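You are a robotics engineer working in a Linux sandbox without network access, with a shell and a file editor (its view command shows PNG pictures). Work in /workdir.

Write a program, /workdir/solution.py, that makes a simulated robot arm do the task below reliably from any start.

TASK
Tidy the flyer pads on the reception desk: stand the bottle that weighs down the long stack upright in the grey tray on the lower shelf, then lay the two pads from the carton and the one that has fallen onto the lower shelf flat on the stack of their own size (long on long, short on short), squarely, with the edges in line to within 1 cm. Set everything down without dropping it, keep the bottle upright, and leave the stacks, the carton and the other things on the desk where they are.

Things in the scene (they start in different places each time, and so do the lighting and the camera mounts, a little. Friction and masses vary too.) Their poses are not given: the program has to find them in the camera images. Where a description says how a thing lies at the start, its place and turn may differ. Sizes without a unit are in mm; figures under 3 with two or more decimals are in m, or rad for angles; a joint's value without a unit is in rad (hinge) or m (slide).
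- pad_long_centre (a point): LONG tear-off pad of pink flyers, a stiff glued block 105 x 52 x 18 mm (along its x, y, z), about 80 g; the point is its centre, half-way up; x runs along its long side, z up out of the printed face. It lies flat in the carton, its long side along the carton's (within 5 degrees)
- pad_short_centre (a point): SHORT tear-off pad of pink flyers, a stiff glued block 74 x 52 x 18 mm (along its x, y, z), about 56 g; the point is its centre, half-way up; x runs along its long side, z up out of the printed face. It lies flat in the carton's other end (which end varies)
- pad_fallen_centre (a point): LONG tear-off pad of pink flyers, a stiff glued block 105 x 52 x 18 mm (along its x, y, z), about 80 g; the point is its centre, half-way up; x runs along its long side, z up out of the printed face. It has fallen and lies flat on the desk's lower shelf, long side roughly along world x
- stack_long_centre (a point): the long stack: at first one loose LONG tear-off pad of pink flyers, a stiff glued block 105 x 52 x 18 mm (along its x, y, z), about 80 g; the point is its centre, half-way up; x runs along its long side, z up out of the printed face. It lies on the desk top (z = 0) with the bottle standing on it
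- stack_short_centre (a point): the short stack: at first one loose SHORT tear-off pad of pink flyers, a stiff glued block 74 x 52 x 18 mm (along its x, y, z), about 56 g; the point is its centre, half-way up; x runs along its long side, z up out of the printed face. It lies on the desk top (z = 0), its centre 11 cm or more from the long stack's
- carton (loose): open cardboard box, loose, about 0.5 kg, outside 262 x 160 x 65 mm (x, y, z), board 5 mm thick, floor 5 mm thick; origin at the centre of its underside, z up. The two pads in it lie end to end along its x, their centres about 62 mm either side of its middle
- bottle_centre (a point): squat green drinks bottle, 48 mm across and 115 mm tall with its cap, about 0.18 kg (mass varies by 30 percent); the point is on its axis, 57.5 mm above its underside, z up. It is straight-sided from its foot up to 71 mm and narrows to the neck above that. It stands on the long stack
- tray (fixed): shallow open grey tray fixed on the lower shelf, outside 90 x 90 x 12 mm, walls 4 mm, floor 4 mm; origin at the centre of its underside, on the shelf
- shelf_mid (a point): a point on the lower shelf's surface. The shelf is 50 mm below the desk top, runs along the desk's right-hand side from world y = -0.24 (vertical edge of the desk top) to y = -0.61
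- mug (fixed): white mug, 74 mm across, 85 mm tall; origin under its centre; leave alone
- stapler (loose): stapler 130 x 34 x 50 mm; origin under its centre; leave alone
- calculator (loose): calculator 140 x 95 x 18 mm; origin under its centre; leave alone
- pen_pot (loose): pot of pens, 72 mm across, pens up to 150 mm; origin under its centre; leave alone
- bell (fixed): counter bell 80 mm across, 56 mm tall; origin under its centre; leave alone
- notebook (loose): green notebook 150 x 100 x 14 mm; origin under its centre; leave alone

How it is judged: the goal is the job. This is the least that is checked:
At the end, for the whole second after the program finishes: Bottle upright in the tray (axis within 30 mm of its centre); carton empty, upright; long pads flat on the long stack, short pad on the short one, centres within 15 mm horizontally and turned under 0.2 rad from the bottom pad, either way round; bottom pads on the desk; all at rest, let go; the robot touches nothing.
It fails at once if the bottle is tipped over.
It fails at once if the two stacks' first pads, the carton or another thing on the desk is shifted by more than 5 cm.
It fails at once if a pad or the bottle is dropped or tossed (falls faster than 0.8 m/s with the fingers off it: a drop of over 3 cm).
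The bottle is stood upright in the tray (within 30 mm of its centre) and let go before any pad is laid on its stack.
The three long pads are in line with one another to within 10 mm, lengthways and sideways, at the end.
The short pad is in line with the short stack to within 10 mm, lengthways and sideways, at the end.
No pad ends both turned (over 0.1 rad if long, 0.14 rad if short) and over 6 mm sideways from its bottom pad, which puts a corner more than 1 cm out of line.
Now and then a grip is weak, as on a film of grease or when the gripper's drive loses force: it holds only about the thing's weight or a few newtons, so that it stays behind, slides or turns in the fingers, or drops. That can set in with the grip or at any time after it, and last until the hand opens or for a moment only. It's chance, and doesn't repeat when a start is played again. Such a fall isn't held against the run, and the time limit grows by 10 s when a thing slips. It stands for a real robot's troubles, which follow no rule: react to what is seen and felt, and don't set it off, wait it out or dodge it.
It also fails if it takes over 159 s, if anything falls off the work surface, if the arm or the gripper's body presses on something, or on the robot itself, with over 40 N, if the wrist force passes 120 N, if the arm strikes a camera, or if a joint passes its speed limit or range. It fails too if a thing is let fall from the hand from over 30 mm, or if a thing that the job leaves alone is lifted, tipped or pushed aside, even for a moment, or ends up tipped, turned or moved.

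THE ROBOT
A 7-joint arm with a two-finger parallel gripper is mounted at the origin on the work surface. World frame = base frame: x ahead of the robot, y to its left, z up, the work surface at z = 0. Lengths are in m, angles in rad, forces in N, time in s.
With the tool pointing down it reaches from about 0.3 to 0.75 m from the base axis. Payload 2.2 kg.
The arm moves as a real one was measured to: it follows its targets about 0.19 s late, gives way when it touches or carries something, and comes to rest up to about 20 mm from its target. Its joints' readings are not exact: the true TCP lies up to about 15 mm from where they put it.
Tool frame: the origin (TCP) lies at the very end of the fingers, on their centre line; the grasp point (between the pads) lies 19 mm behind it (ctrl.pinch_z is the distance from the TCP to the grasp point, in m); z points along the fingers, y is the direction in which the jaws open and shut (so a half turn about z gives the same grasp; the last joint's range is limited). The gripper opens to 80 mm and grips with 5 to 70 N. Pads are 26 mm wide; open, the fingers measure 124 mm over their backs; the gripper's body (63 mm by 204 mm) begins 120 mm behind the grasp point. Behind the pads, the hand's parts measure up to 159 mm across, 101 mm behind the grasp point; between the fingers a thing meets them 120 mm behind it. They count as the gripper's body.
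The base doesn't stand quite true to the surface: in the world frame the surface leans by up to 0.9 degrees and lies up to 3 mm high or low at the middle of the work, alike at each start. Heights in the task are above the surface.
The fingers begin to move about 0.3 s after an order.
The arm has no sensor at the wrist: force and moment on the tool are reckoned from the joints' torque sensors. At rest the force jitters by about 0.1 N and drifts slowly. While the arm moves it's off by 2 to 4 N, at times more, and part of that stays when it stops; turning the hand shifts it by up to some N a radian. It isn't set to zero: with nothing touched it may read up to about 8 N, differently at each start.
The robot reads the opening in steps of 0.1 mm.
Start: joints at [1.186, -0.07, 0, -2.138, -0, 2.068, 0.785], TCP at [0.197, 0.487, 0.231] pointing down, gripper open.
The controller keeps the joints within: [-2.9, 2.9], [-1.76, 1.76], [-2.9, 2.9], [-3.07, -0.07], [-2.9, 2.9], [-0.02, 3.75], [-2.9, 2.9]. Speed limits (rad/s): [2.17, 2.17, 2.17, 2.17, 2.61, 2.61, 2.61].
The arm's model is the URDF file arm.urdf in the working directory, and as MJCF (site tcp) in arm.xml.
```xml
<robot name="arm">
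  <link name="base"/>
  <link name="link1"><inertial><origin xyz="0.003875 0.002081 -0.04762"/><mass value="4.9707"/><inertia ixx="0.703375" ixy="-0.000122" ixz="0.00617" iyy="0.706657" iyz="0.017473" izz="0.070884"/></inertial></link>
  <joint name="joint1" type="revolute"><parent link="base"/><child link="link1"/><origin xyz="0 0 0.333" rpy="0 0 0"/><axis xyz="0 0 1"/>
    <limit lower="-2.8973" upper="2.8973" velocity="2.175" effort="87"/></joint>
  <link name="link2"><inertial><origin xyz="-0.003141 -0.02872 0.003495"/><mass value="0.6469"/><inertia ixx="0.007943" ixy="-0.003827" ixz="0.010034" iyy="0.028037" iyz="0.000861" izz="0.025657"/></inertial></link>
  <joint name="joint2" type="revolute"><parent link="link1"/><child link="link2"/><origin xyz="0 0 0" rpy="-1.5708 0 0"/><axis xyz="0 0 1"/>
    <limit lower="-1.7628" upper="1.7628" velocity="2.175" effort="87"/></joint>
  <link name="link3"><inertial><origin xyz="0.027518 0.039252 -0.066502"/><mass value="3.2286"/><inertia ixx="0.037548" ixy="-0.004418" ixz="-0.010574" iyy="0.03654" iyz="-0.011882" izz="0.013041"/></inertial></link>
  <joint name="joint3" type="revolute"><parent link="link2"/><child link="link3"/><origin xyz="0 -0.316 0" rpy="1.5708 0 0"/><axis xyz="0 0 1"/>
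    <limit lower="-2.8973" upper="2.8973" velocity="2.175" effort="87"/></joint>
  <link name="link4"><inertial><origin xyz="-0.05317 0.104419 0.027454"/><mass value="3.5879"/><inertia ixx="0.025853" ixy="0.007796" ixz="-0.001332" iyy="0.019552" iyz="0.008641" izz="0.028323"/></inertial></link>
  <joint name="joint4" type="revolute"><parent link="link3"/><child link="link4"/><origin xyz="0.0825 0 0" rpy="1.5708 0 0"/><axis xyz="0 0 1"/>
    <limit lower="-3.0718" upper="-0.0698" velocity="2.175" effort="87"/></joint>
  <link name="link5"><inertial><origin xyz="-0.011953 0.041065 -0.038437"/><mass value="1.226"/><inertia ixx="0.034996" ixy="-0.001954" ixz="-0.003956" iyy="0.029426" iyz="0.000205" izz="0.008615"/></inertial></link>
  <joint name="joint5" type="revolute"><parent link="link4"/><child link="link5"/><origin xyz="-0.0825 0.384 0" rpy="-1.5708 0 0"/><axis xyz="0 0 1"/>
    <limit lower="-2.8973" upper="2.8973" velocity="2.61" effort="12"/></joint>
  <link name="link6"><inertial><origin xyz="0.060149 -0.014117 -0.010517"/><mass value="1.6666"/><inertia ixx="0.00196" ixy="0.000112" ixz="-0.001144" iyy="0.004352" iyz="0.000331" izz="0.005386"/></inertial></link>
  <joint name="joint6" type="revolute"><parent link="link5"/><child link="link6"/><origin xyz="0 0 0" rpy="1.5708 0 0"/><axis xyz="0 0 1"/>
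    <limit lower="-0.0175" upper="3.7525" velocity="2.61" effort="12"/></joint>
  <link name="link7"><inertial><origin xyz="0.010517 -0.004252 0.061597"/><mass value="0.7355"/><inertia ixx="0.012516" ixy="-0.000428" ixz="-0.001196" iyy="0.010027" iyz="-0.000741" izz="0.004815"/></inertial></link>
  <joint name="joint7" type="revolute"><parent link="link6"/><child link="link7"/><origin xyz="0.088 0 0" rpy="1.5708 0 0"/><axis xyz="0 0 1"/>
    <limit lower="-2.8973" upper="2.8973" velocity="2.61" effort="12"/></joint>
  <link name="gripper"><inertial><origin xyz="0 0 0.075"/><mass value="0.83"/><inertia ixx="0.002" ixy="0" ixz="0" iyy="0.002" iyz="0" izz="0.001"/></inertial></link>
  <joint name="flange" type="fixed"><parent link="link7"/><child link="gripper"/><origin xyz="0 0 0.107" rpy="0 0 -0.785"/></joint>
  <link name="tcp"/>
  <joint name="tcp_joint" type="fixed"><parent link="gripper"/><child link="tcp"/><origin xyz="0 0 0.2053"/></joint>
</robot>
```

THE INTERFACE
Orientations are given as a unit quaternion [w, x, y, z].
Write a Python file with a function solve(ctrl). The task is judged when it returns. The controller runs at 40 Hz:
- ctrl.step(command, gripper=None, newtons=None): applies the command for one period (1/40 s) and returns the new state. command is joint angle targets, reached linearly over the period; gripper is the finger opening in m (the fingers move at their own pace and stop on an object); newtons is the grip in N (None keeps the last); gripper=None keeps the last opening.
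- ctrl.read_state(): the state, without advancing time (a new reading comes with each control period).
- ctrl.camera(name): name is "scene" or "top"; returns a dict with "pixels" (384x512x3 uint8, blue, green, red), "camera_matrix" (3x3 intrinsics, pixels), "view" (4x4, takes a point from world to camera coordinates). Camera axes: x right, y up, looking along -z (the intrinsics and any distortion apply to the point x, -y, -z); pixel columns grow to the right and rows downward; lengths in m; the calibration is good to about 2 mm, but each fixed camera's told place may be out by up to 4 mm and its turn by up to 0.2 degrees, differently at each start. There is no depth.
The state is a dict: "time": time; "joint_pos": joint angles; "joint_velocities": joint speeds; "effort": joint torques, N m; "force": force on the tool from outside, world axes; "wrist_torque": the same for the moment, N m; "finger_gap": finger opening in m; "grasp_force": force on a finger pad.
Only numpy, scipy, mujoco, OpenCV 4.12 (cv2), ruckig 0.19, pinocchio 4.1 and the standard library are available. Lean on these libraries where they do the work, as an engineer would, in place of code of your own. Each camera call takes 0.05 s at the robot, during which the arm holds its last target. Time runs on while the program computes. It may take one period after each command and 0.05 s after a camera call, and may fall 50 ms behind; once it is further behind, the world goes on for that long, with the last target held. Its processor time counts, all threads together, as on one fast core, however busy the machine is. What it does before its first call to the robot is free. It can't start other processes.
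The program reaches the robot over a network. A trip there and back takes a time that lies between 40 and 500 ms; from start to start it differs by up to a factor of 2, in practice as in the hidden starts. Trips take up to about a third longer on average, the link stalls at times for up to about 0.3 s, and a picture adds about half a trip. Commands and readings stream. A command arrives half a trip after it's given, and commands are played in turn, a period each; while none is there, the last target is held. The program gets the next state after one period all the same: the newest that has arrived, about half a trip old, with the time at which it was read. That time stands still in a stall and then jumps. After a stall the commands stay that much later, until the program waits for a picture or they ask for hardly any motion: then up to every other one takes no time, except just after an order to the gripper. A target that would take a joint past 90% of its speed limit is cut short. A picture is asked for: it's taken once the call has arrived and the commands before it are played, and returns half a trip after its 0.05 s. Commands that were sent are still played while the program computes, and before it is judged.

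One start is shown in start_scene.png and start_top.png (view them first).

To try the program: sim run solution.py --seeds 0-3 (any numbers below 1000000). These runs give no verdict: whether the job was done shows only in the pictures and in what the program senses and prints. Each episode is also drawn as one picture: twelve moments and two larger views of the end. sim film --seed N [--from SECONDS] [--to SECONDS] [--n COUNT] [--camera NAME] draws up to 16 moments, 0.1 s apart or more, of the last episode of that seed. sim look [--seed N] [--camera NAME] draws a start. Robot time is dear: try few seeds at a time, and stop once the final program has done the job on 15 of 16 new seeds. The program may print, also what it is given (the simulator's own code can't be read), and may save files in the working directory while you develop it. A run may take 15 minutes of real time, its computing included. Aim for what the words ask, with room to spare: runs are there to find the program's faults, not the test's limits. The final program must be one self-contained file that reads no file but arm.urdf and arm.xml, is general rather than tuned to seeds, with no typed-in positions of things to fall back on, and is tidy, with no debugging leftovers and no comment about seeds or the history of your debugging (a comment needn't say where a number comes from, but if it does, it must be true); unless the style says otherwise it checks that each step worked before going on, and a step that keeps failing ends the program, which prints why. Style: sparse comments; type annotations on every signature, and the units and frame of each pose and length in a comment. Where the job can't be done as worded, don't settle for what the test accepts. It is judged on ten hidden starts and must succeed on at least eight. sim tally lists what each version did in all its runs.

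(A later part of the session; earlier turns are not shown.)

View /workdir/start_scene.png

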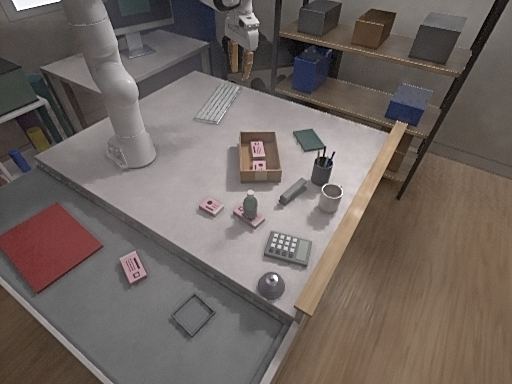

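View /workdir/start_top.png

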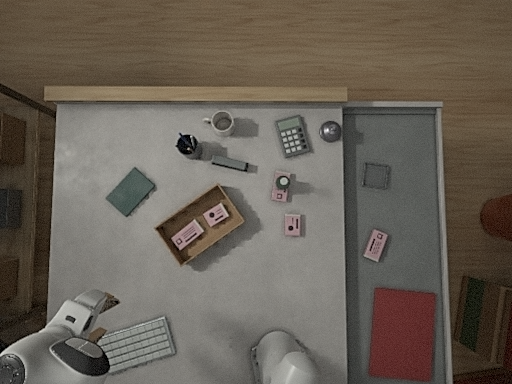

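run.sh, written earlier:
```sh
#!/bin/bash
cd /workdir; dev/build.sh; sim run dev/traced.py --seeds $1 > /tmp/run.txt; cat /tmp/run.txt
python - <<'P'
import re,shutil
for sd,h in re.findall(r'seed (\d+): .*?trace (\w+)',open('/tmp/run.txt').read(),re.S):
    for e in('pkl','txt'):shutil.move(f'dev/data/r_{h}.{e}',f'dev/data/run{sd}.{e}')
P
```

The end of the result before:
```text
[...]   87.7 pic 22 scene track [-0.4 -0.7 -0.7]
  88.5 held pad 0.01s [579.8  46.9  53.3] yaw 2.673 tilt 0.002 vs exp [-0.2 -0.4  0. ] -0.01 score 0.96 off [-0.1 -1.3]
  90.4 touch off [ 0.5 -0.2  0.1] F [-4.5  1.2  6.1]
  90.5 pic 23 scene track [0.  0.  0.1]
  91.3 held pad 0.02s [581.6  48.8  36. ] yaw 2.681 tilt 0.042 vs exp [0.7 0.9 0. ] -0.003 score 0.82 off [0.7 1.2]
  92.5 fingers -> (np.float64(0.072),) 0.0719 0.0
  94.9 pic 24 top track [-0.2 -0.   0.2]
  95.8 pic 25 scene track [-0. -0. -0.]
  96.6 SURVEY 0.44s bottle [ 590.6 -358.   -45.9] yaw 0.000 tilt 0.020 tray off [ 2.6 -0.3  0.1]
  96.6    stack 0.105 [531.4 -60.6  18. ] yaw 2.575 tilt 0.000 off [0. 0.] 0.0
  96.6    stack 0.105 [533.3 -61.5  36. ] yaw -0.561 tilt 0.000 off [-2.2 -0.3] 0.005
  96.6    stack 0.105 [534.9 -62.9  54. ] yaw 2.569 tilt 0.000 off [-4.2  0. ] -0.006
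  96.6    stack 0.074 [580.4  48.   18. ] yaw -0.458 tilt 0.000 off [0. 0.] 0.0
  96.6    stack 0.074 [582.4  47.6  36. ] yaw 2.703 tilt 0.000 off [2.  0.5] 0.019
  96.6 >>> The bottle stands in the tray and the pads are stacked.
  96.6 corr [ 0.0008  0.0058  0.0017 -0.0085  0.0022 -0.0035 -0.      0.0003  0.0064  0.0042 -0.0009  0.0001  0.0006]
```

```bash
cd /workdir; python dev/pl.py 1 8 36
```

View /tmp/a.png

View /workdir/pics/film_20_1.png

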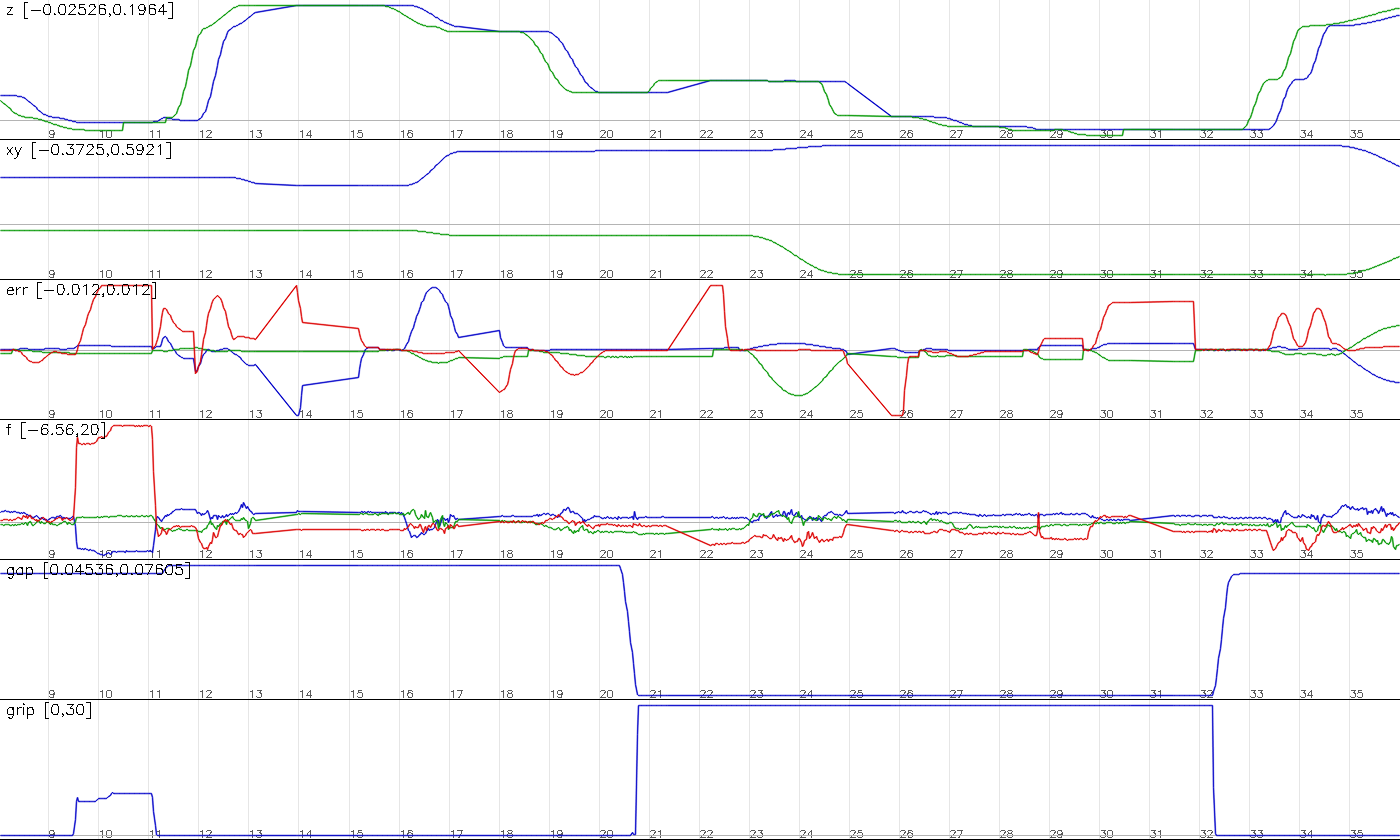

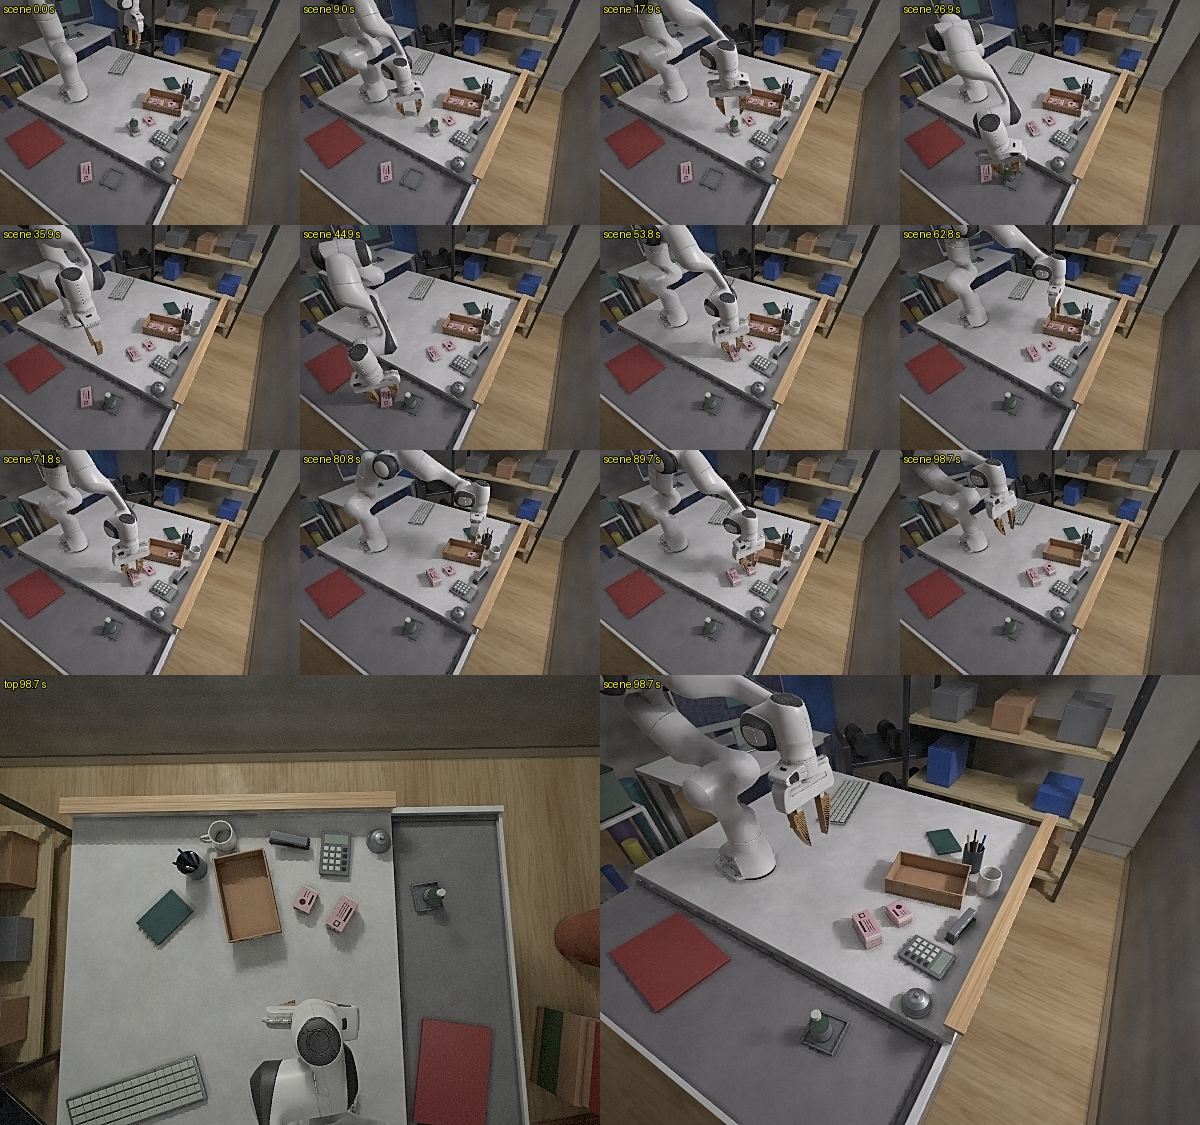

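```bash
cd /workdir; cat > dev/show.py <<'E'
import sys;sys.path[:0]=['dev','.']
from common import *
from solution import *
def load(sd):
    R=pickle.load(open(f'dev/data/run{sd}.pkl','rb'));R['C']={n:Camera(K,Pose(T),s) for n,(K,T,s) in R['cams'].items()};return R
def pic(R,i): n,c,s=R['pics'][i];return Picture(c['pixels'],R['C'][n])
def draw(p,faces,pose,R=40,k=6,c=None,hid=()):
    u=p.camera.project(pose.translation if c is None else c).astype(int)
    im=cv2.copyMakeBorder(np.clip(p.image,0,255).astype(np.uint8),R,R,R,R,0)[u[1]:u[1]+2*R,u[0]:u[0]+2*R];im=cv2.resize(im,None,fx=k,fy=k,interpolation=cv2.INTER_CUBIC)
    for col,L in(((0,255,0),[apply(pose,x) for n,x in faces]),((255,100,0),hid)):
      for pts in L:
        v=(p.camera.project(pts)-u+R+.5)*k-.5;cv2.polylines(im,[cv2.convexHull((v*16).astype(np.int32))],True,col,1,cv2.LINE_AA,4)
    return im
if __name__=='__main__':
  ims=[]
  for sd in sys.argv[2:]:
    R=load(sd)
    for c in R['calls']:
        if c[0] not in sys.argv[1]:continue
        p=pic(R,c[1]);T=Pose(c[2])
        if c[0]=='fingers':im=draw(p,finger_faces(c[3],T.actInv(p.camera.eye)),T,38,4,T.act(np.array([0,0,-.04])))
        if c[0]=='bottle':im=draw(p,[('',bottle_body())],T,38,4,T.act(np.array([0,0,.06])),c[4])
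        if c[0]=='pad':im=draw(p,[('',pad_body(c[3]))]+pad_print(c[3])[-1:],T,25,6,None,c[5]);im=cv2.resize(im,(304,304))
        cv2.putText(im,f'{sd}:{c[1]}',(3,14),0,.5,(0,0,255));ims.append(im)
  cv2.imwrite('/tmp/a.png',grid(ims,5))
E
python dev/show.py fingers,bottle,pad 1
```

View /tmp/a.png

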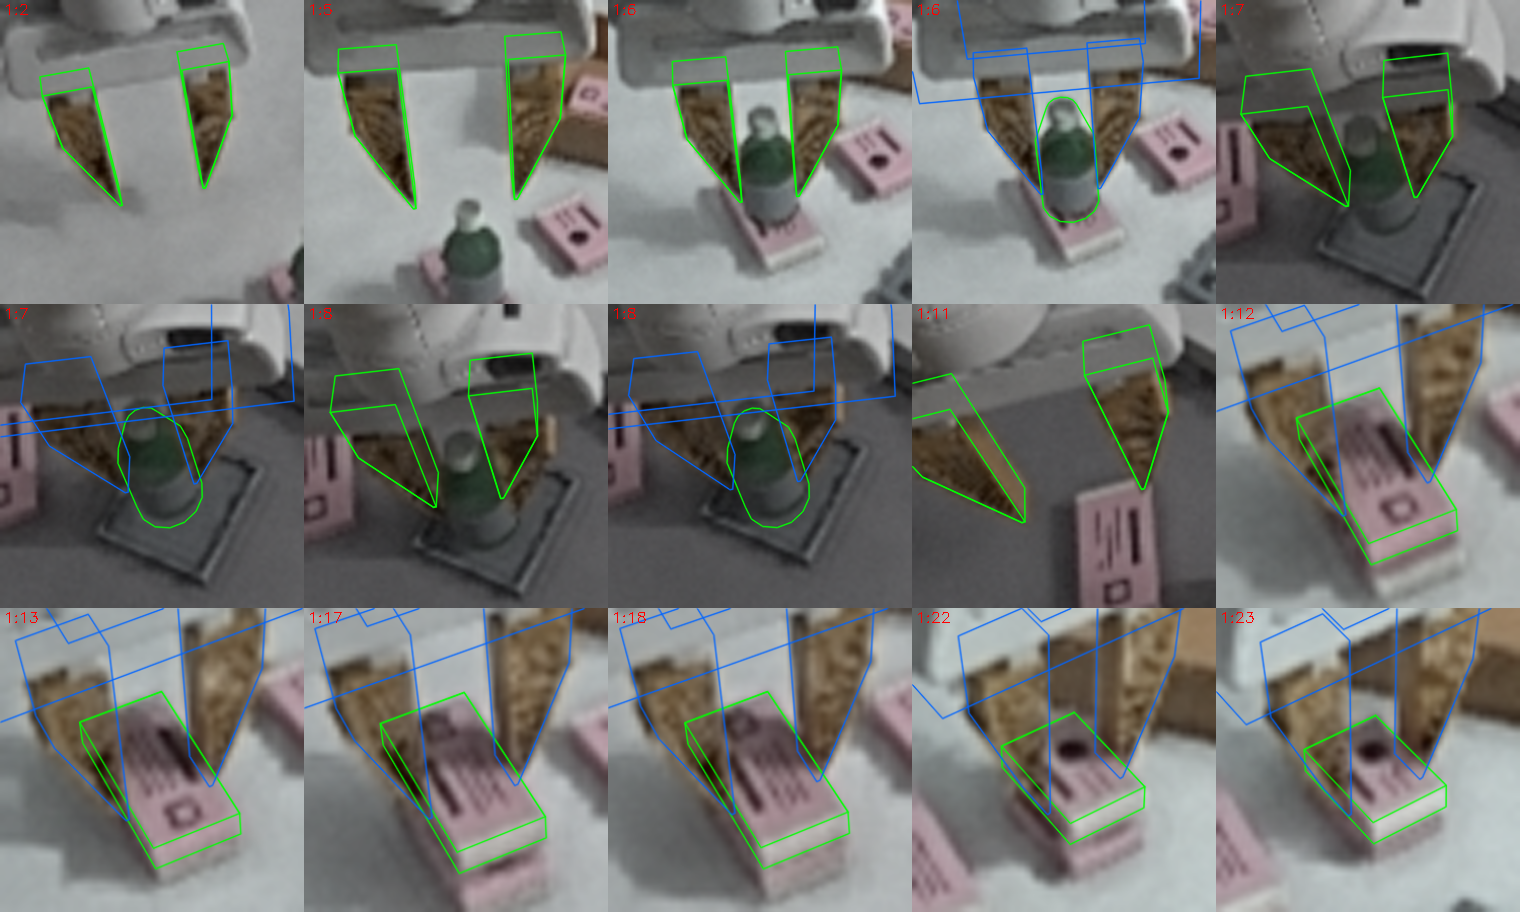

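```bash
cd /workdir; python - <<'E'
def edit(fn,*pairs):
    s=open(fn).read()
    for a,b in pairs:
        assert a in s,(fn,a);s=s.replace(a,b)
    open(fn,'w').write(s)
edit('dev/src/e_arm.py',('''        pressing = 0
        for joints, speed''','''        fresh_from, pressing = self.state["time"] + LAG, 0
        for joints, speed'''),('if force > 20 else 0','if force > 22 and self.state["time"] > fresh_from else 0'))
edit('dev/src/b_vision.py',('''        self.names = np.unique(names)
        self.colour_of = (self.names[:, None] == names).astype(np.float32)
''','''        self.colour_of = (np.unique(names)[:, None] == names).astype(float)
        self.is_paper = (names == "paper").astype(float)
'''),('''        return np.r_[self.colour_of @ visible, self.ground * (1 - covered[-1])].T
''','''        return np.r_[self.colour_of @ visible, self.shading * (self.is_paper @ visible),
                     self.shading * (1 - covered[-1])].T
'''),("self.ground = (hats","self.shading = (hats"),('"""Share of each colour in each pixel."""','"""Share of each colour in each pixel; paper and background vary smoothly."""'))
s=open('dev/src/d_find.py').read()
a=s.index("def find_held_pad");b=s.index("def find_held_bottle")
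s=s[:a]+'''def find_held_pad(scene: Picture, expected: Pad, hidden: list[Array],
                  below: list[Pad]) -> Pose | None:
    """The pad in the fingers, which may have slid or swung about the jaws' axis."""
    clear = scene.clear_of(hidden)
    score, pose = match_print(scene, clear, expected.length, [expected.pose], 0.008, 0.25)
    swung = [expected.pose * twist([0, 0, 0, 0, pitch, 0]) for pitch in np.arange(-6, 7) * 0.15]
    far_score, far_pose = match_print(scene, clear, expected.length, swung, 0.024, 0.3)
    if far_score > max(score + 0.15, 0.7):
        pose = far_pose
    elif score < 0.45:
        return None
    return fit_pad([(scene, clear)], Pad(expected.length, pose),
                   {X: 0.01, Y: 0.01, YAW: 0.02, PITCH: 0.1}, below)


'''+s[b:]
open('dev/src/d_find.py','w').write(s)
s=open('dev/src/f_job.py').read()
a=s.index("    def look_at_held_bottle");b=s.index("    def pick_pad")
s=s[:a]+'''    def bottle_slip(self, grip: Pose) -> Pose:
        """How the bottle has moved from `grip`, its pose in the tool frame."""
        arm = self.arm
        scene = self.picture("scene")
        arm.check_grip()
        expected = arm.tool * grip
        return expected.inverse() * find_held_bottle(scene, expected, hand_solids(arm.tool, arm.gap))

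    def move_bottle(self) -> None:
        arm = self.arm
        foot = self.bottle.translation[Z]
        arm.hold(PERIOD, 0.076)
        over = self.facing_camera(self.bottle, foot + BOTTLE_HEIGHT + 0.02)
        arm.move((at_height(arm.tool, max(TRAVEL_Z, arm.tool.translation[Z])), FAST),
                 (at_height(over, TRAVEL_Z), FAST), (over, STEADY))
        self.sight_fingers(self.picture("scene"))
        arm.move((over, STEADY), (at_height(over, foot + BOTTLE_GRIP_HEIGHT), 0.15))
        arm.grip(2 * BOTTLE_RADIUS, BOTTLE_WEIGHT)

        grip = arm.tool.inverse() * flat_pose(*arm.tool.translation[:2], foot)
        carry_z = max(foot, PAD_HEIGHT) + 0.02
        arm.move((shifted(arm.tool, z=carry_z - foot), STEADY))
        slip = self.bottle_slip(grip)
        if slip.translation[Z] < -0.012 or tilt_of(slip) > 0.2:
            raise StepFailed("the bottle did not come up with the hand")

        goal = flat_pose(*self.bottle_goal().translation)
        arm.move((at_height(goal, carry_z) * grip.inverse(), STEADY),
                 (shifted(goal, z=0.035) * grip.inverse(), STEADY))
        slip = self.bottle_slip(grip)
        if tilt_of(slip) > 0.2:
            grip = grip * slip
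        arm.touch_down(goal * grip.inverse(), 0.008 - min(slip.translation[Z], 0.0))
        arm.release(0.074)
        arm.move((shifted(arm.tool, z=BOTTLE_HEIGHT - BOTTLE_GRIP_HEIGHT), STEADY), guarded=False)

'''+s[b:]
open('dev/src/f_job.py','w').write(s)
edit('dev/src/f_job.py',('''        """See the fingers above the spot, then touch it."""''','''        """See the fingers above the spot, touch it, and see them above the tray."""'''),
('''        arm.touch_down(at_height(arm.tool, -0.003), 0.015)
        self.note_touch(0.0)
''','''        arm.touch_down(at_height(arm.tool, 0.0), 0.012)
        self.note_touch(0.0)
        arm.move((at_height(arm.tool, TRAVEL_Z), FAST),
                 (self.facing_camera(self.tray, TRAVEL_Z), FAST),
                 (self.facing_camera(self.tray, 0.06), FAST))
        self.sight_fingers(self.picture("scene"))
'''),('''expected = at_height(expected, stack.next_pose().translation[Z])''','''expected = at_height(expected, stack.next_pose().translation[Z] + 0.001)'''),
('''stack.pads)
        if tilt_of(pose) < 0.06:''','''stack.pads)
        if pose is None:
            return grip
        if tilt_of(pose) < 0.06:'''),
(", also_hidden: Sequence[Array] = ()) -> bool",") -> bool"),("self.solids() + list(also_hidden)","self.solids()"))
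edit('dev/trace.py',('''def _hp(r,dt,pic,exp,hid,below):
''','''def _hp(r,dt,pic,exp,hid,below):
    if r is None:_p('held pad NONE');r=exp.pose
'''))
E
dev/run.sh 2-9
```

```text
seed 2: ran (98.21 s, 3.08 s of it while the program computed)
  peaks (forces smoothed over 0.04 s; joint_speed as a share of its limit): {'wrist_N': 12.19, 'joint_speed': 0.61}
  printed:
    The bottle stands in the tray and the pads are stacked.
    trace 42b85b
seed 3: ran (98.1 s, 3.52 s of it while the program computed)
  peaks (forces smoothed over 0.04 s; joint_speed as a share of its limit): {'wrist_N': 16.46, 'joint_speed': 0.61}
  printed:
    The bottle stands in the tray and the pads are stacked.
    trace e75e37
seed 4: ran (103.78 s, 3.75 s of it while the program computed)
  peaks (forces smoothed over 0.04 s; joint_speed as a share of its limit): {'wrist_N': 9.59, 'joint_speed': 0.61}
  printed:
    The bottle stands in the tray and the pads are stacked.
    trace e5436d
seed 5: ran (94.87 s, 3.69 s of it while the program computed)
  peaks (forces smoothed over 0.04 s; joint_speed as a share of its limit): {'wrist_N': 14.18, 'joint_speed': 0.62}
  printed:
    The bottle stands in the tray and the pads are stacked.
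    trace 6d6254
seed 6: ran (100.03 s, 2.45 s of it while the program computed)
  peaks (forces smoothed over 0.04 s; joint_speed as a share of its limit): {'wrist_N': 13.0, 'joint_speed': 0.61}
  printed:
    The bottle stands in the tray and the pads are stacked.
    trace e5ade5
seed 7: ran (97.03 s, 2.42 s of it while the program computed)
  peaks (forces smoothed over 0.04 s; joint_speed as a share of its limit): {'wrist_N': 11.87, 'joint_speed': 0.62}
  printed:
    The bottle stands in the tray and the pads are stacked.
    trace 2562d8
seed 8: stopped at 179.01 s: out of time (179.01 s, 4.08 s of it while the program computed)
  peaks (forces smoothed over 0.04 s; joint_speed as a share of its limit): {'wrist_N': 9.5, 'joint_speed': 0.61}
  printed:
            (shifted(goal, z=0.018) * grip.inverse(), STEADY))
                 ^^^^^^^^^^^^^^^^^^^^^^^^^^^^^^^^^^^^^^^^^^^^^^^^^^
      File "/workdir/dev/traced.py", line 804, in move
        self.state = self.ctrl.step(self.command(joints, speed, acceleration))
                     ~~~~~~~~~~~~~~^^^^^^^^^^^^^^^^^^^^^^^^^^^^^^^^^^^^^^^^^^^
      File "/workdir/dev/traced.py", line 1293, in step
        st=s.c.step(q,g,n);_R['log'].append((np.array(q),st));_R['plan'].append(_J[0].arm.planned.copy());return st
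    Over: ended
    
    trace cdd647
seed 9: ran (97.67 s, 2.71 s of it while the program computed)
  peaks (forces smoothed over 0.04 s; joint_speed as a share of its limit): {'wrist_N': 15.34, 'joint_speed': 0.61}
  printed:
    The bottle stands in the tray and the pads are stacked.
    trace b8cd59
seed 2 drawn, picture: /workdir/pics/film_28_2.png
seed 3 drawn, picture: /workdir/pics/film_28_3.png
seed 4 drawn, picture: /workdir/pics/film_28_4.png
seed 5 drawn, picture: /workdir/pics/film_28_5.png
seed 6 drawn, picture: /workdir/pics/film_28_6.png
seed 7 drawn, picture: /workdir/pics/film_28_7.png
seed 8 drawn, picture: /workdir/pics/film_28_8.png
seed 9 drawn, picture: /workdir/pics/film_28_9.png
8 run
```

```bash
cd /workdir; grep -v -e ' pic ' -e calib dev/data/run8.txt | cut -c1-150 | awk '$1>33' | grep -v -e '^ *File' | head -150; for s in 2 3 4 5 6 7 9; do echo $s; tail -8 dev/data/run$s.txt | grep -e SURVEY -e stack\ | grep -v 'off \[0. 0.\]'; done
```

View /workdir/pics/film_28_8.png

```text
  33.5 SURVEY 0.82s bottle [ 507.9 -311.8  -46.2] yaw 0.000 tilt 0.011 tray off [-0.3  2.1 -0.2]
  33.5    stack 0.105 [473.9  52.3  18. ] yaw 0.135 tilt 0.000 off [0. 0.] 0.0
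  33.5    stack 0.074 [ 632.  -179.6   18. ] yaw 0.643 tilt 0.000 off [0. 0.] 0.0
  33.5    loose 0.105 [415.7 309.   23. ] yaw 0.380 tilt 0.000
  33.5    loose 0.105 [ 353.4 -407.8  -32. ] yaw -0.450 tilt 0.000
  33.5    loose 0.074 [531.8 343.3  23. ] yaw 0.229 tilt 0.000
  33.5 grasp 0.01s room 8.9 gap 0.072 [  0.   0. -14.]
  36.9 fingers None
  39.6 touch off [-0.2  0.4  0.1] F [-4.5 -2.1 10.4]
  41.0 fingers -> (0.0, 30.0) 0.0498 29.9
  44.3 held pad 0.02s [474.   48.2  53.3] yaw 0.128 tilt 0.013 vs exp [ 0.5 -3.7  0. ] -0.007 score 0.86 off [-0.4 -4.1]
  46.2 touch off [0.5 0.  0.5] F [-4.5  0.3  7. ]
  47.0 held pad 0.02s [475.3  49.9  37. ] yaw 0.138 tilt 0.014 vs exp [ 0.9 -2.3  0. ] 0.002 score 0.75 off [ 1.1 -2.5]
  48.2 fingers -> (np.float64(0.072),) 0.0719 0.0
  51.6 SURVEY 0.80s bottle [ 508.1 -311.7  -46.1] yaw 0.000 tilt 0.011 tray off [-0.2  1.9 -0.1]
  51.6    stack 0.105 [473.9  52.3  18. ] yaw 0.135 tilt 0.000 off [0. 0.] 0.0
  51.6    stack 0.105 [474.3  50.4  36. ] yaw 0.128 tilt 0.000 off [ 0.2 -1.9] -0.007
  51.6    stack 0.074 [ 632.  -179.5   18. ] yaw 0.642 tilt 0.000 off [0. 0.] 0.0
  51.6    loose 0.105 [ 353.4 -407.8  -32. ] yaw -0.450 tilt 0.000
  51.6    loose 0.074 [531.8 343.4  23. ] yaw 0.231 tilt 0.000
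  51.6 grasp 0.00s room 12.0 gap 0.076 [  0.   0. -14.]
  55.3 fingers None
  58.0 touch off [-0.1 -1.4 -0.7] F [-2.5  3.3  9.3]
  59.5 fingers -> (0.0, 30.0) 0.0501 29.7
  64.1 held pad 0.02s [483.7  44.3  71.3] yaw 0.135 tilt 0.013 vs exp [10. -7. -0.] -0.0 score 0.82 off [ 8.7 -9.2]
  66.1 touch off [1.1 0.2 1.6] F [-4.  -1.3  8.5]
  66.9 held pad 0.04s [474.4  53.2  55. ] yaw 0.130 tilt 0.015 vs exp [-0.8  1.7 -0. ] -0.005 score 0.86 off [0.6 0.8]
  68.1 fingers -> (np.float64(0.072),) 0.0719 0.0
  71.3 SURVEY 0.82s bottle [ 507.7 -312.   -46.1] yaw 0.000 tilt 0.011 tray off [-0.6  2.2 -0.1]
  71.3    stack 0.105 [473.9  52.3  18. ] yaw 0.135 tilt 0.000 off [0. 0.] 0.0
  71.3    stack 0.105 [474.3  50.4  36. ] yaw 0.128 tilt 0.000 off [ 0.2 -1.9] -0.007
  71.3    stack 0.105 [473.4  54.4  54. ] yaw 0.088 tilt 0.000 off [-0.2  2.1] -0.047
  71.3    stack 0.074 [ 632.  -179.5   18. ] yaw 0.645 tilt 0.000 off [0. 0.] 0.0
  71.3    loose 0.074 [531.7 343.4  23. ] yaw 0.230 tilt 0.000
  71.3 grasp 0.01s room 8.3 gap 0.072 [  0.   0. -14.]
  74.8 fingers None
  77.5 touch off [0.  0.5 1.6] F [-4.2 -1.5  7.4]
  79.0 fingers -> (0.0, 30.0) 0.0492 30.0
  83.7 held pad NONE
  83.7 held pad 0.00s [ 631.7 -180.3   53.1] yaw 0.645 tilt 0.001 vs exp [0. 0. 0.] 0.0 score 0.00 off [-0.7 -0.4]
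  85.6 touch off [ 0.7 -0.8  4.9] F [-3.5  0.2  8.9]
  86.5 held pad 0.04s [ 639.7 -166.8   32.8] yaw 0.641 tilt 0.346 vs exp [ 6.9 13.6 -4.2] -0.004 score 0.01 off [13.8  5.6]
  89.2 touch off [2.3 0.1 8.1] F [-3.6 -0.8  7.1]
  90.0 held pad 0.02s [ 618.2 -190.8   27. ] yaw 0.641 tilt 0.489 vs exp [-16.8 -11.  -10. ] -0.003 score 0.49 off [-17.8  -0.7]
  94.4 touch off [  0.4  -0.2 -10.3] F [-2.7 -1.   7. ]
  95.2 held pad NONE
  95.2 held pad 0.01s [ 632.7 -179.8   37. ] yaw 0.646 tilt 0.002 vs exp [0. 0. 0.] 0.0 score -0.04 off [ 0.4 -0.6]
  96.3 fingers -> (np.float64(0.072),) 0.0719 0.0
 100.8 SURVEY 0.62s bottle [ 507.4 -311.5  -46.2] yaw 0.000 tilt 0.005 tray off [-0.1  2.7 -0.2]
 100.8    stack 0.105 [473.9  52.3  18. ] yaw 0.135 tilt 0.000 off [0. 0.] 0.0
 100.8    stack 0.105 [474.3  50.4  36. ] yaw 0.128 tilt 0.000 off [ 0.2 -1.9] -0.007
 100.8    stack 0.105 [473.7  54.5  54. ] yaw 0.088 tilt 0.000 off [0.1 2.2] -0.047
 100.8    stack 0.074 [ 632.  -179.5   18. ] yaw 0.645 tilt 0.000 off [0. 0.] 0.0
 100.8    loose 0.074 [ 642.9 -181.7   36. ] yaw 0.606 tilt 0.000
 100.8 grasp 0.00s room 7.0 gap 0.076 [  0.   5. -14.]
 104.1 fingers None
 106.4 fingers -> (0.0, 30.0) 0.0495 30.1
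 108.6 held pad NONE
 108.6 held pad 0.01s [ 631.5 -180.2   53.2] yaw 0.645 tilt 0.001 vs exp [0. 0. 0.] 0.0 score 0.00 off [-0.8 -0.2]
 110.5 touch off [ 0.2 -0.7 -0.6] F [-2.2 -0.8  5.1]
 111.3 held pad NONE
 111.3 held pad 0.01s [ 632.2 -180.2   37. ] yaw 0.645 tilt 0.001 vs exp [0. 0. 0.] 0.0 score 0.00 off [-0.3 -0.6]
 112.5 fingers -> (np.float64(0.072),) 0.0719 0.9
 116.5 SURVEY 0.59s bottle [ 507.8 -312.3  -46.3] yaw 0.000 tilt 0.014 tray off [-0.8  2.  -0.3]
 116.5    stack 0.105 [473.9  52.3  18. ] yaw 0.135 tilt 0.000 off [0. 0.] 0.0
 116.5    stack 0.105 [474.3  50.4  36. ] yaw 0.128 tilt 0.000 off [ 0.2 -1.9] -0.007
 116.5    stack 0.105 [473.6  54.5  54. ] yaw 0.091 tilt 0.000 off [0.1 2.3] -0.044
 116.5    stack 0.074 [ 632.  -179.5   18. ] yaw 0.645 tilt 0.000 off [0. 0.] 0.0
 116.5    loose 0.074 [ 638.8 -187.5   36. ] yaw 0.620 tilt 0.000
 116.5 grasp 0.01s room 6.1 gap 0.076 [ -0.   5. -14.]
 119.9 fingers None
 122.2 fingers -> (0.0, 30.0) 0.0495 30.3
 124.4 held pad 0.04s [ 641.9 -175.2   53.1] yaw 0.649 tilt 0.070 vs exp [10.5  5.2 -0. ] 0.005 score 0.00 off [10.5 -2.4]
 126.3 touch off [ 0.5 -0.8  0. ] F [-0.7 -1.   5.8]
 127.2 held pad 0.04s [ 653.  -167.7   37. ] yaw 0.649 tilt 0.011 vs exp [20.3 12.7  0. ] 0.003 score 0.61 off [23.9 -3.2]
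 129.6 touch off [-0.2 -0.9 -0.2] F [-3.1 -2.   6.6]
 130.5 held pad 0.02s [ 648.9 -192.7   37. ] yaw 0.650 tilt 0.005 vs exp [ 16.6 -12.2   0. ] 0.005 score 0.91 off [  5.5 -20.7]
 132.9 touch off [ 0.3 -0.7 -0.3] F [-2.2 -0.6  6.6]
 133.8 held pad 0.06s [ 648.8 -192.2   36.2] yaw 0.649 tilt 0.203 vs exp [ 16.1 -11.9  -0.8] 0.003 score 0.85 off [  5.7 -20.2]
 137.4 touch off [ 0.3 -0.4 -7.6] F [-2.8 -2.2  5.1]
 138.5 fingers -> (0.06,) 0.0599 0.0
 142.2 SURVEY 0.64s bottle [ 507.7 -312.4  -46.3] yaw 0.000 tilt 0.015 tray off [-1.   2.1 -0.3]
 142.2    stack 0.105 [473.9  52.3  18. ] yaw 0.135 tilt 0.000 off [0. 0.] 0.0
 142.2    stack 0.105 [474.3  50.4  36. ] yaw 0.128 tilt 0.000 off [ 0.2 -1.9] -0.007
 142.2    stack 0.105 [473.6  54.5  54. ] yaw 0.092 tilt 0.000 off [0.  2.3] -0.044
 142.2    stack 0.074 [ 643.3 -185.3   18. ] yaw 0.669 tilt 0.000 off [0. 0.] 0.0
 142.2    loose 0.074 [ 572.8 -171.8   18. ] yaw 0.580 tilt 0.000
 142.2 grasp 0.00s room 12.0 gap 0.076 [-14.8   0.  -14. ]
 145.3 fingers None
 148.0 touch off [ 0.1 -1.3  1.3] F [-3.5 -0.8  7.4]
 149.5 fingers -> (0.0, 30.0) 0.0494 29.7
 152.0 held pad 0.04s [ 672.5 -194.8   44.3] yaw 0.684 tilt 0.357 vs exp [29.4 -8.6 -8.6] 0.015 score 0.72 off [ 17.1 -25.6]
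 154.4 touch off [ 1.9 -1.1  4.9] F [-4.1 -2.3  6.2]
 155.2 held pad 0.04s [ 615.9 -178.2   53.1] yaw 0.659 tilt 0.673 vs exp [-29.3   8.4  16.1] -0.009 score 0.85 off [-17.   22.6]
 158.4 touch off [ 3.3 -2.  10.5] F [-4.8 -1.2  4.4]
 159.3 held pad 0.03s [ 638.5 -182.9   36.9] yaw 0.675 tilt 0.101 vs exp [-8.   4.6 -0.1] 0.012 score 0.74 off [-2.2  4.9]
 161.6 touch off [ 1.6 -2.2  1.3] F [-3.1 -0.6  1.8]
 162.4 held pad 0.05s [ 660.7 -194.9   46.9] yaw 0.671 tilt 0.907 vs exp [15.7 -7.4  9.9] 0.008 score 0.95 off [  7.7 -18.3]
 167.0 touch off [ 0.9 -1.1  2.6] F [-3.5 -2.4  6.1]
 168.2 fingers -> (np.float64(0.072),) 0.0719 0.0
 172.1 SURVEY 0.82s bottle [ 507.9 -311.9  -46.3] yaw 0.000 tilt 0.012 tray off [-0.4  2.  -0.3]
 172.1    stack 0.105 [473.9  52.3  18. ] yaw 0.135 tilt 0.000 off [0. 0.] 0.0
 172.1    stack 0.105 [474.3  50.4  36. ] yaw 0.128 tilt 0.000 off [ 0.2 -1.9] -0.007
 172.1    stack 0.105 [473.7  54.5  54. ] yaw 0.092 tilt 0.000 off [0.1 2.2] -0.043
 172.1    stack 0.074 [ 643.3 -185.3   18. ] yaw 0.669 tilt 0.000 off [0. 0.] 0.0
 172.1    loose 0.074 [ 632.9 -188.    29. ] yaw 0.680 tilt 0.322
 172.1    loose 0.074 [ 701.8 -171.7   18. ] yaw 0.767 tilt 0.000
 172.1 grasp 0.00s room 9.1 gap 0.076 [  0.  -2. -14.]
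 175.4 fingers [0.19 0.62]
 177.7 fingers -> (0.0, 30.0) 0.0492 30.0
 178.8 Traceback (most recent call last):
    try:_solve(_C(ctrl))
        ~~~~~~^^^^^^^^^^
    Job(ctrl).run()
    ~~~~~~~~~~~~~^^
    step()
    ~~~~^^
    return lambda: self.lay_pad(pad)
                   ~~~~~~~~~~~~^^^^^
    arm.move((at_height(arm.tool, CARRY_Z), STEADY),
    ~~~~~~~~^^^^^^^^^^^^^^^^^^^^^^^^^^^^^^^^^^^^^^^^
             ^^^^^^^^^^^^^^^^^^^^^^^^^^^^^^^^^^^^^^^^^^^^^^^^^^
             ^^^^^^^^^^^^^^^^^^^^^^^^^^^^^^^^^^^^^^^^^^^^^^^^^^
    self.state = self.ctrl.step(self.command(joints, speed, acceleration))
                 ~~~~~~~~~~~~~~^^^^^^^^^^^^^^^^^^^^^^^^^^^^^^^^^^^^^^^^^^^
    st=s.c.step(q,g,n);_R['log'].append((np.array(q),st));_R['plan'].append(_J[0].arm.planned.copy());return st
Over: ended
 178.8 corr [ 0.0057  0.0026  0.0069 -0.0026  0.0035 -0.0034 -0.     -0.0004 -0.0039  0.0024  0.0039  0.002   0.0041]
2
  96.4 SURVEY 0.33s bottle [ 518.4 -429.   -45.9] yaw 0.000 tilt 0.032 tray off [-1.5  1.2  0.1]
  96.4    stack 0.105 [460.1  50.7  36. ] yaw -0.247 tilt 0.000 off [-0.2 -0. ] 0.018
  96.4    stack 0.105 [460.6  50.9  54. ] yaw 2.875 tilt 0.000 off [-0.7 -0.3] -0.002
  96.4    stack 0.074 [539.7 -74.5  36. ] yaw 2.852 tilt 0.000 off [-0.  -0.2] -0.006
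3
  96.2 SURVEY 0.33s bottle [ 421.4 -357.9  -47.6] yaw 0.000 tilt 0.017 tray off [-4.  -0.4 -1.6]
  96.2    stack 0.105 [ 479.7 -140.2   36. ] yaw 0.758 tilt 0.000 off [-0.2 -0.4] 0.013
  96.2    stack 0.105 [ 480.4 -140.6   54. ] yaw 0.742 tilt 0.000 off [ 0.  -1.2] -0.003
  96.2    stack 0.074 [521.5  14.5  36. ] yaw 2.044 tilt 0.000 off [-0.6  0.7] -0.02
4
 101.8 SURVEY 0.38s bottle [ 552.3 -444.4  -46.2] yaw 0.001 tilt 0.060 tray off [-0.7 -2.3 -0.2]
 101.8    stack 0.105 [498.9  81.2  36. ] yaw 1.296 tilt 0.000 off [ 0.6 -0.2] 0.003
 101.8    stack 0.105 [498.4  81.3  54. ] yaw 1.280 tilt 0.000 off [0.6 0.4] -0.013
 101.8    stack 0.074 [ 639.9 -156.1   36. ] yaw -1.248 tilt 0.000 off [1.3 0.6] -0.012
5
  92.6 SURVEY 0.39s bottle [ 596.7 -334.6  -44.8] yaw 0.000 tilt 0.024 tray off [ 1.8 -3.2  1.2]
  92.6    stack 0.105 [ 553.1 -139.9   36. ] yaw 1.090 tilt 0.000 off [-0.7 -1.7] 0.001
  92.6    stack 0.105 [ 553.2 -140.1   54. ] yaw -2.057 tilt 0.000 off [-0.6 -1.6] -0.005
  92.6    stack 0.074 [463.1  43.7  18. ] yaw -2.403 tilt 0.000 off [-0.  0.] 0.0
  92.6    stack 0.074 [463.2  44.5  36. ] yaw -2.456 tilt 0.000 off [-0.7 -0.6] -0.053
6
  98.2 SURVEY 0.34s bottle [ 616.1 -314.6  -44.3] yaw 0.000 tilt 0.015 tray off [-1.2  1.6  1.7]
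  98.2    stack 0.105 [455.1 -66.8  18. ] yaw -2.085 tilt 0.000 off [-0.  0.] 0.0
  98.2    stack 0.105 [455.3 -66.   36. ] yaw 1.065 tilt 0.000 off [-0.8 -0.2] 0.008
  98.2    stack 0.105 [455.7 -67.1  54. ] yaw 1.056 tilt 0.000 off [-0.   0.6] -0.001
  98.2    stack 0.074 [ 564.  -149.1   36. ] yaw -1.598 tilt 0.000 off [ 2.7 -0.3] -0.004
7
  95.0 SURVEY 0.35s bottle [ 522.8 -419.7  -46.5] yaw 0.000 tilt 0.025 tray off [-3.7 -0.8 -0.5]
  95.0    stack 0.105 [608.6 -77.3  36. ] yaw 0.517 tilt 0.000 off [0.  1.6] 0.001
  95.0    stack 0.105 [608.8 -77.6  54. ] yaw 0.507 tilt 0.000 off [-0.   1.3] -0.009
  95.0    stack 0.074 [529.   10.8  36. ] yaw -0.480 tilt 0.000 off [-0.2  0. ] -0.017
9
  95.8 SURVEY 0.40s bottle [ 471.  -420.3  -45.6] yaw -0.000 tilt 0.023 tray off [-6.4  0.5  0.4]
  95.8    stack 0.105 [ 463.4 -148.    36. ] yaw 2.391 tilt 0.000 off [0.4 0.2] -0.004
  95.8    stack 0.105 [ 462.7 -145.2   54. ] yaw -0.758 tilt 0.000 off [ 2.8 -1.3] -0.012
  95.8    stack 0.074 [482.9  84.   36. ] yaw -1.515 tilt 0.000 off [-0.6  0.3] 0.019
```

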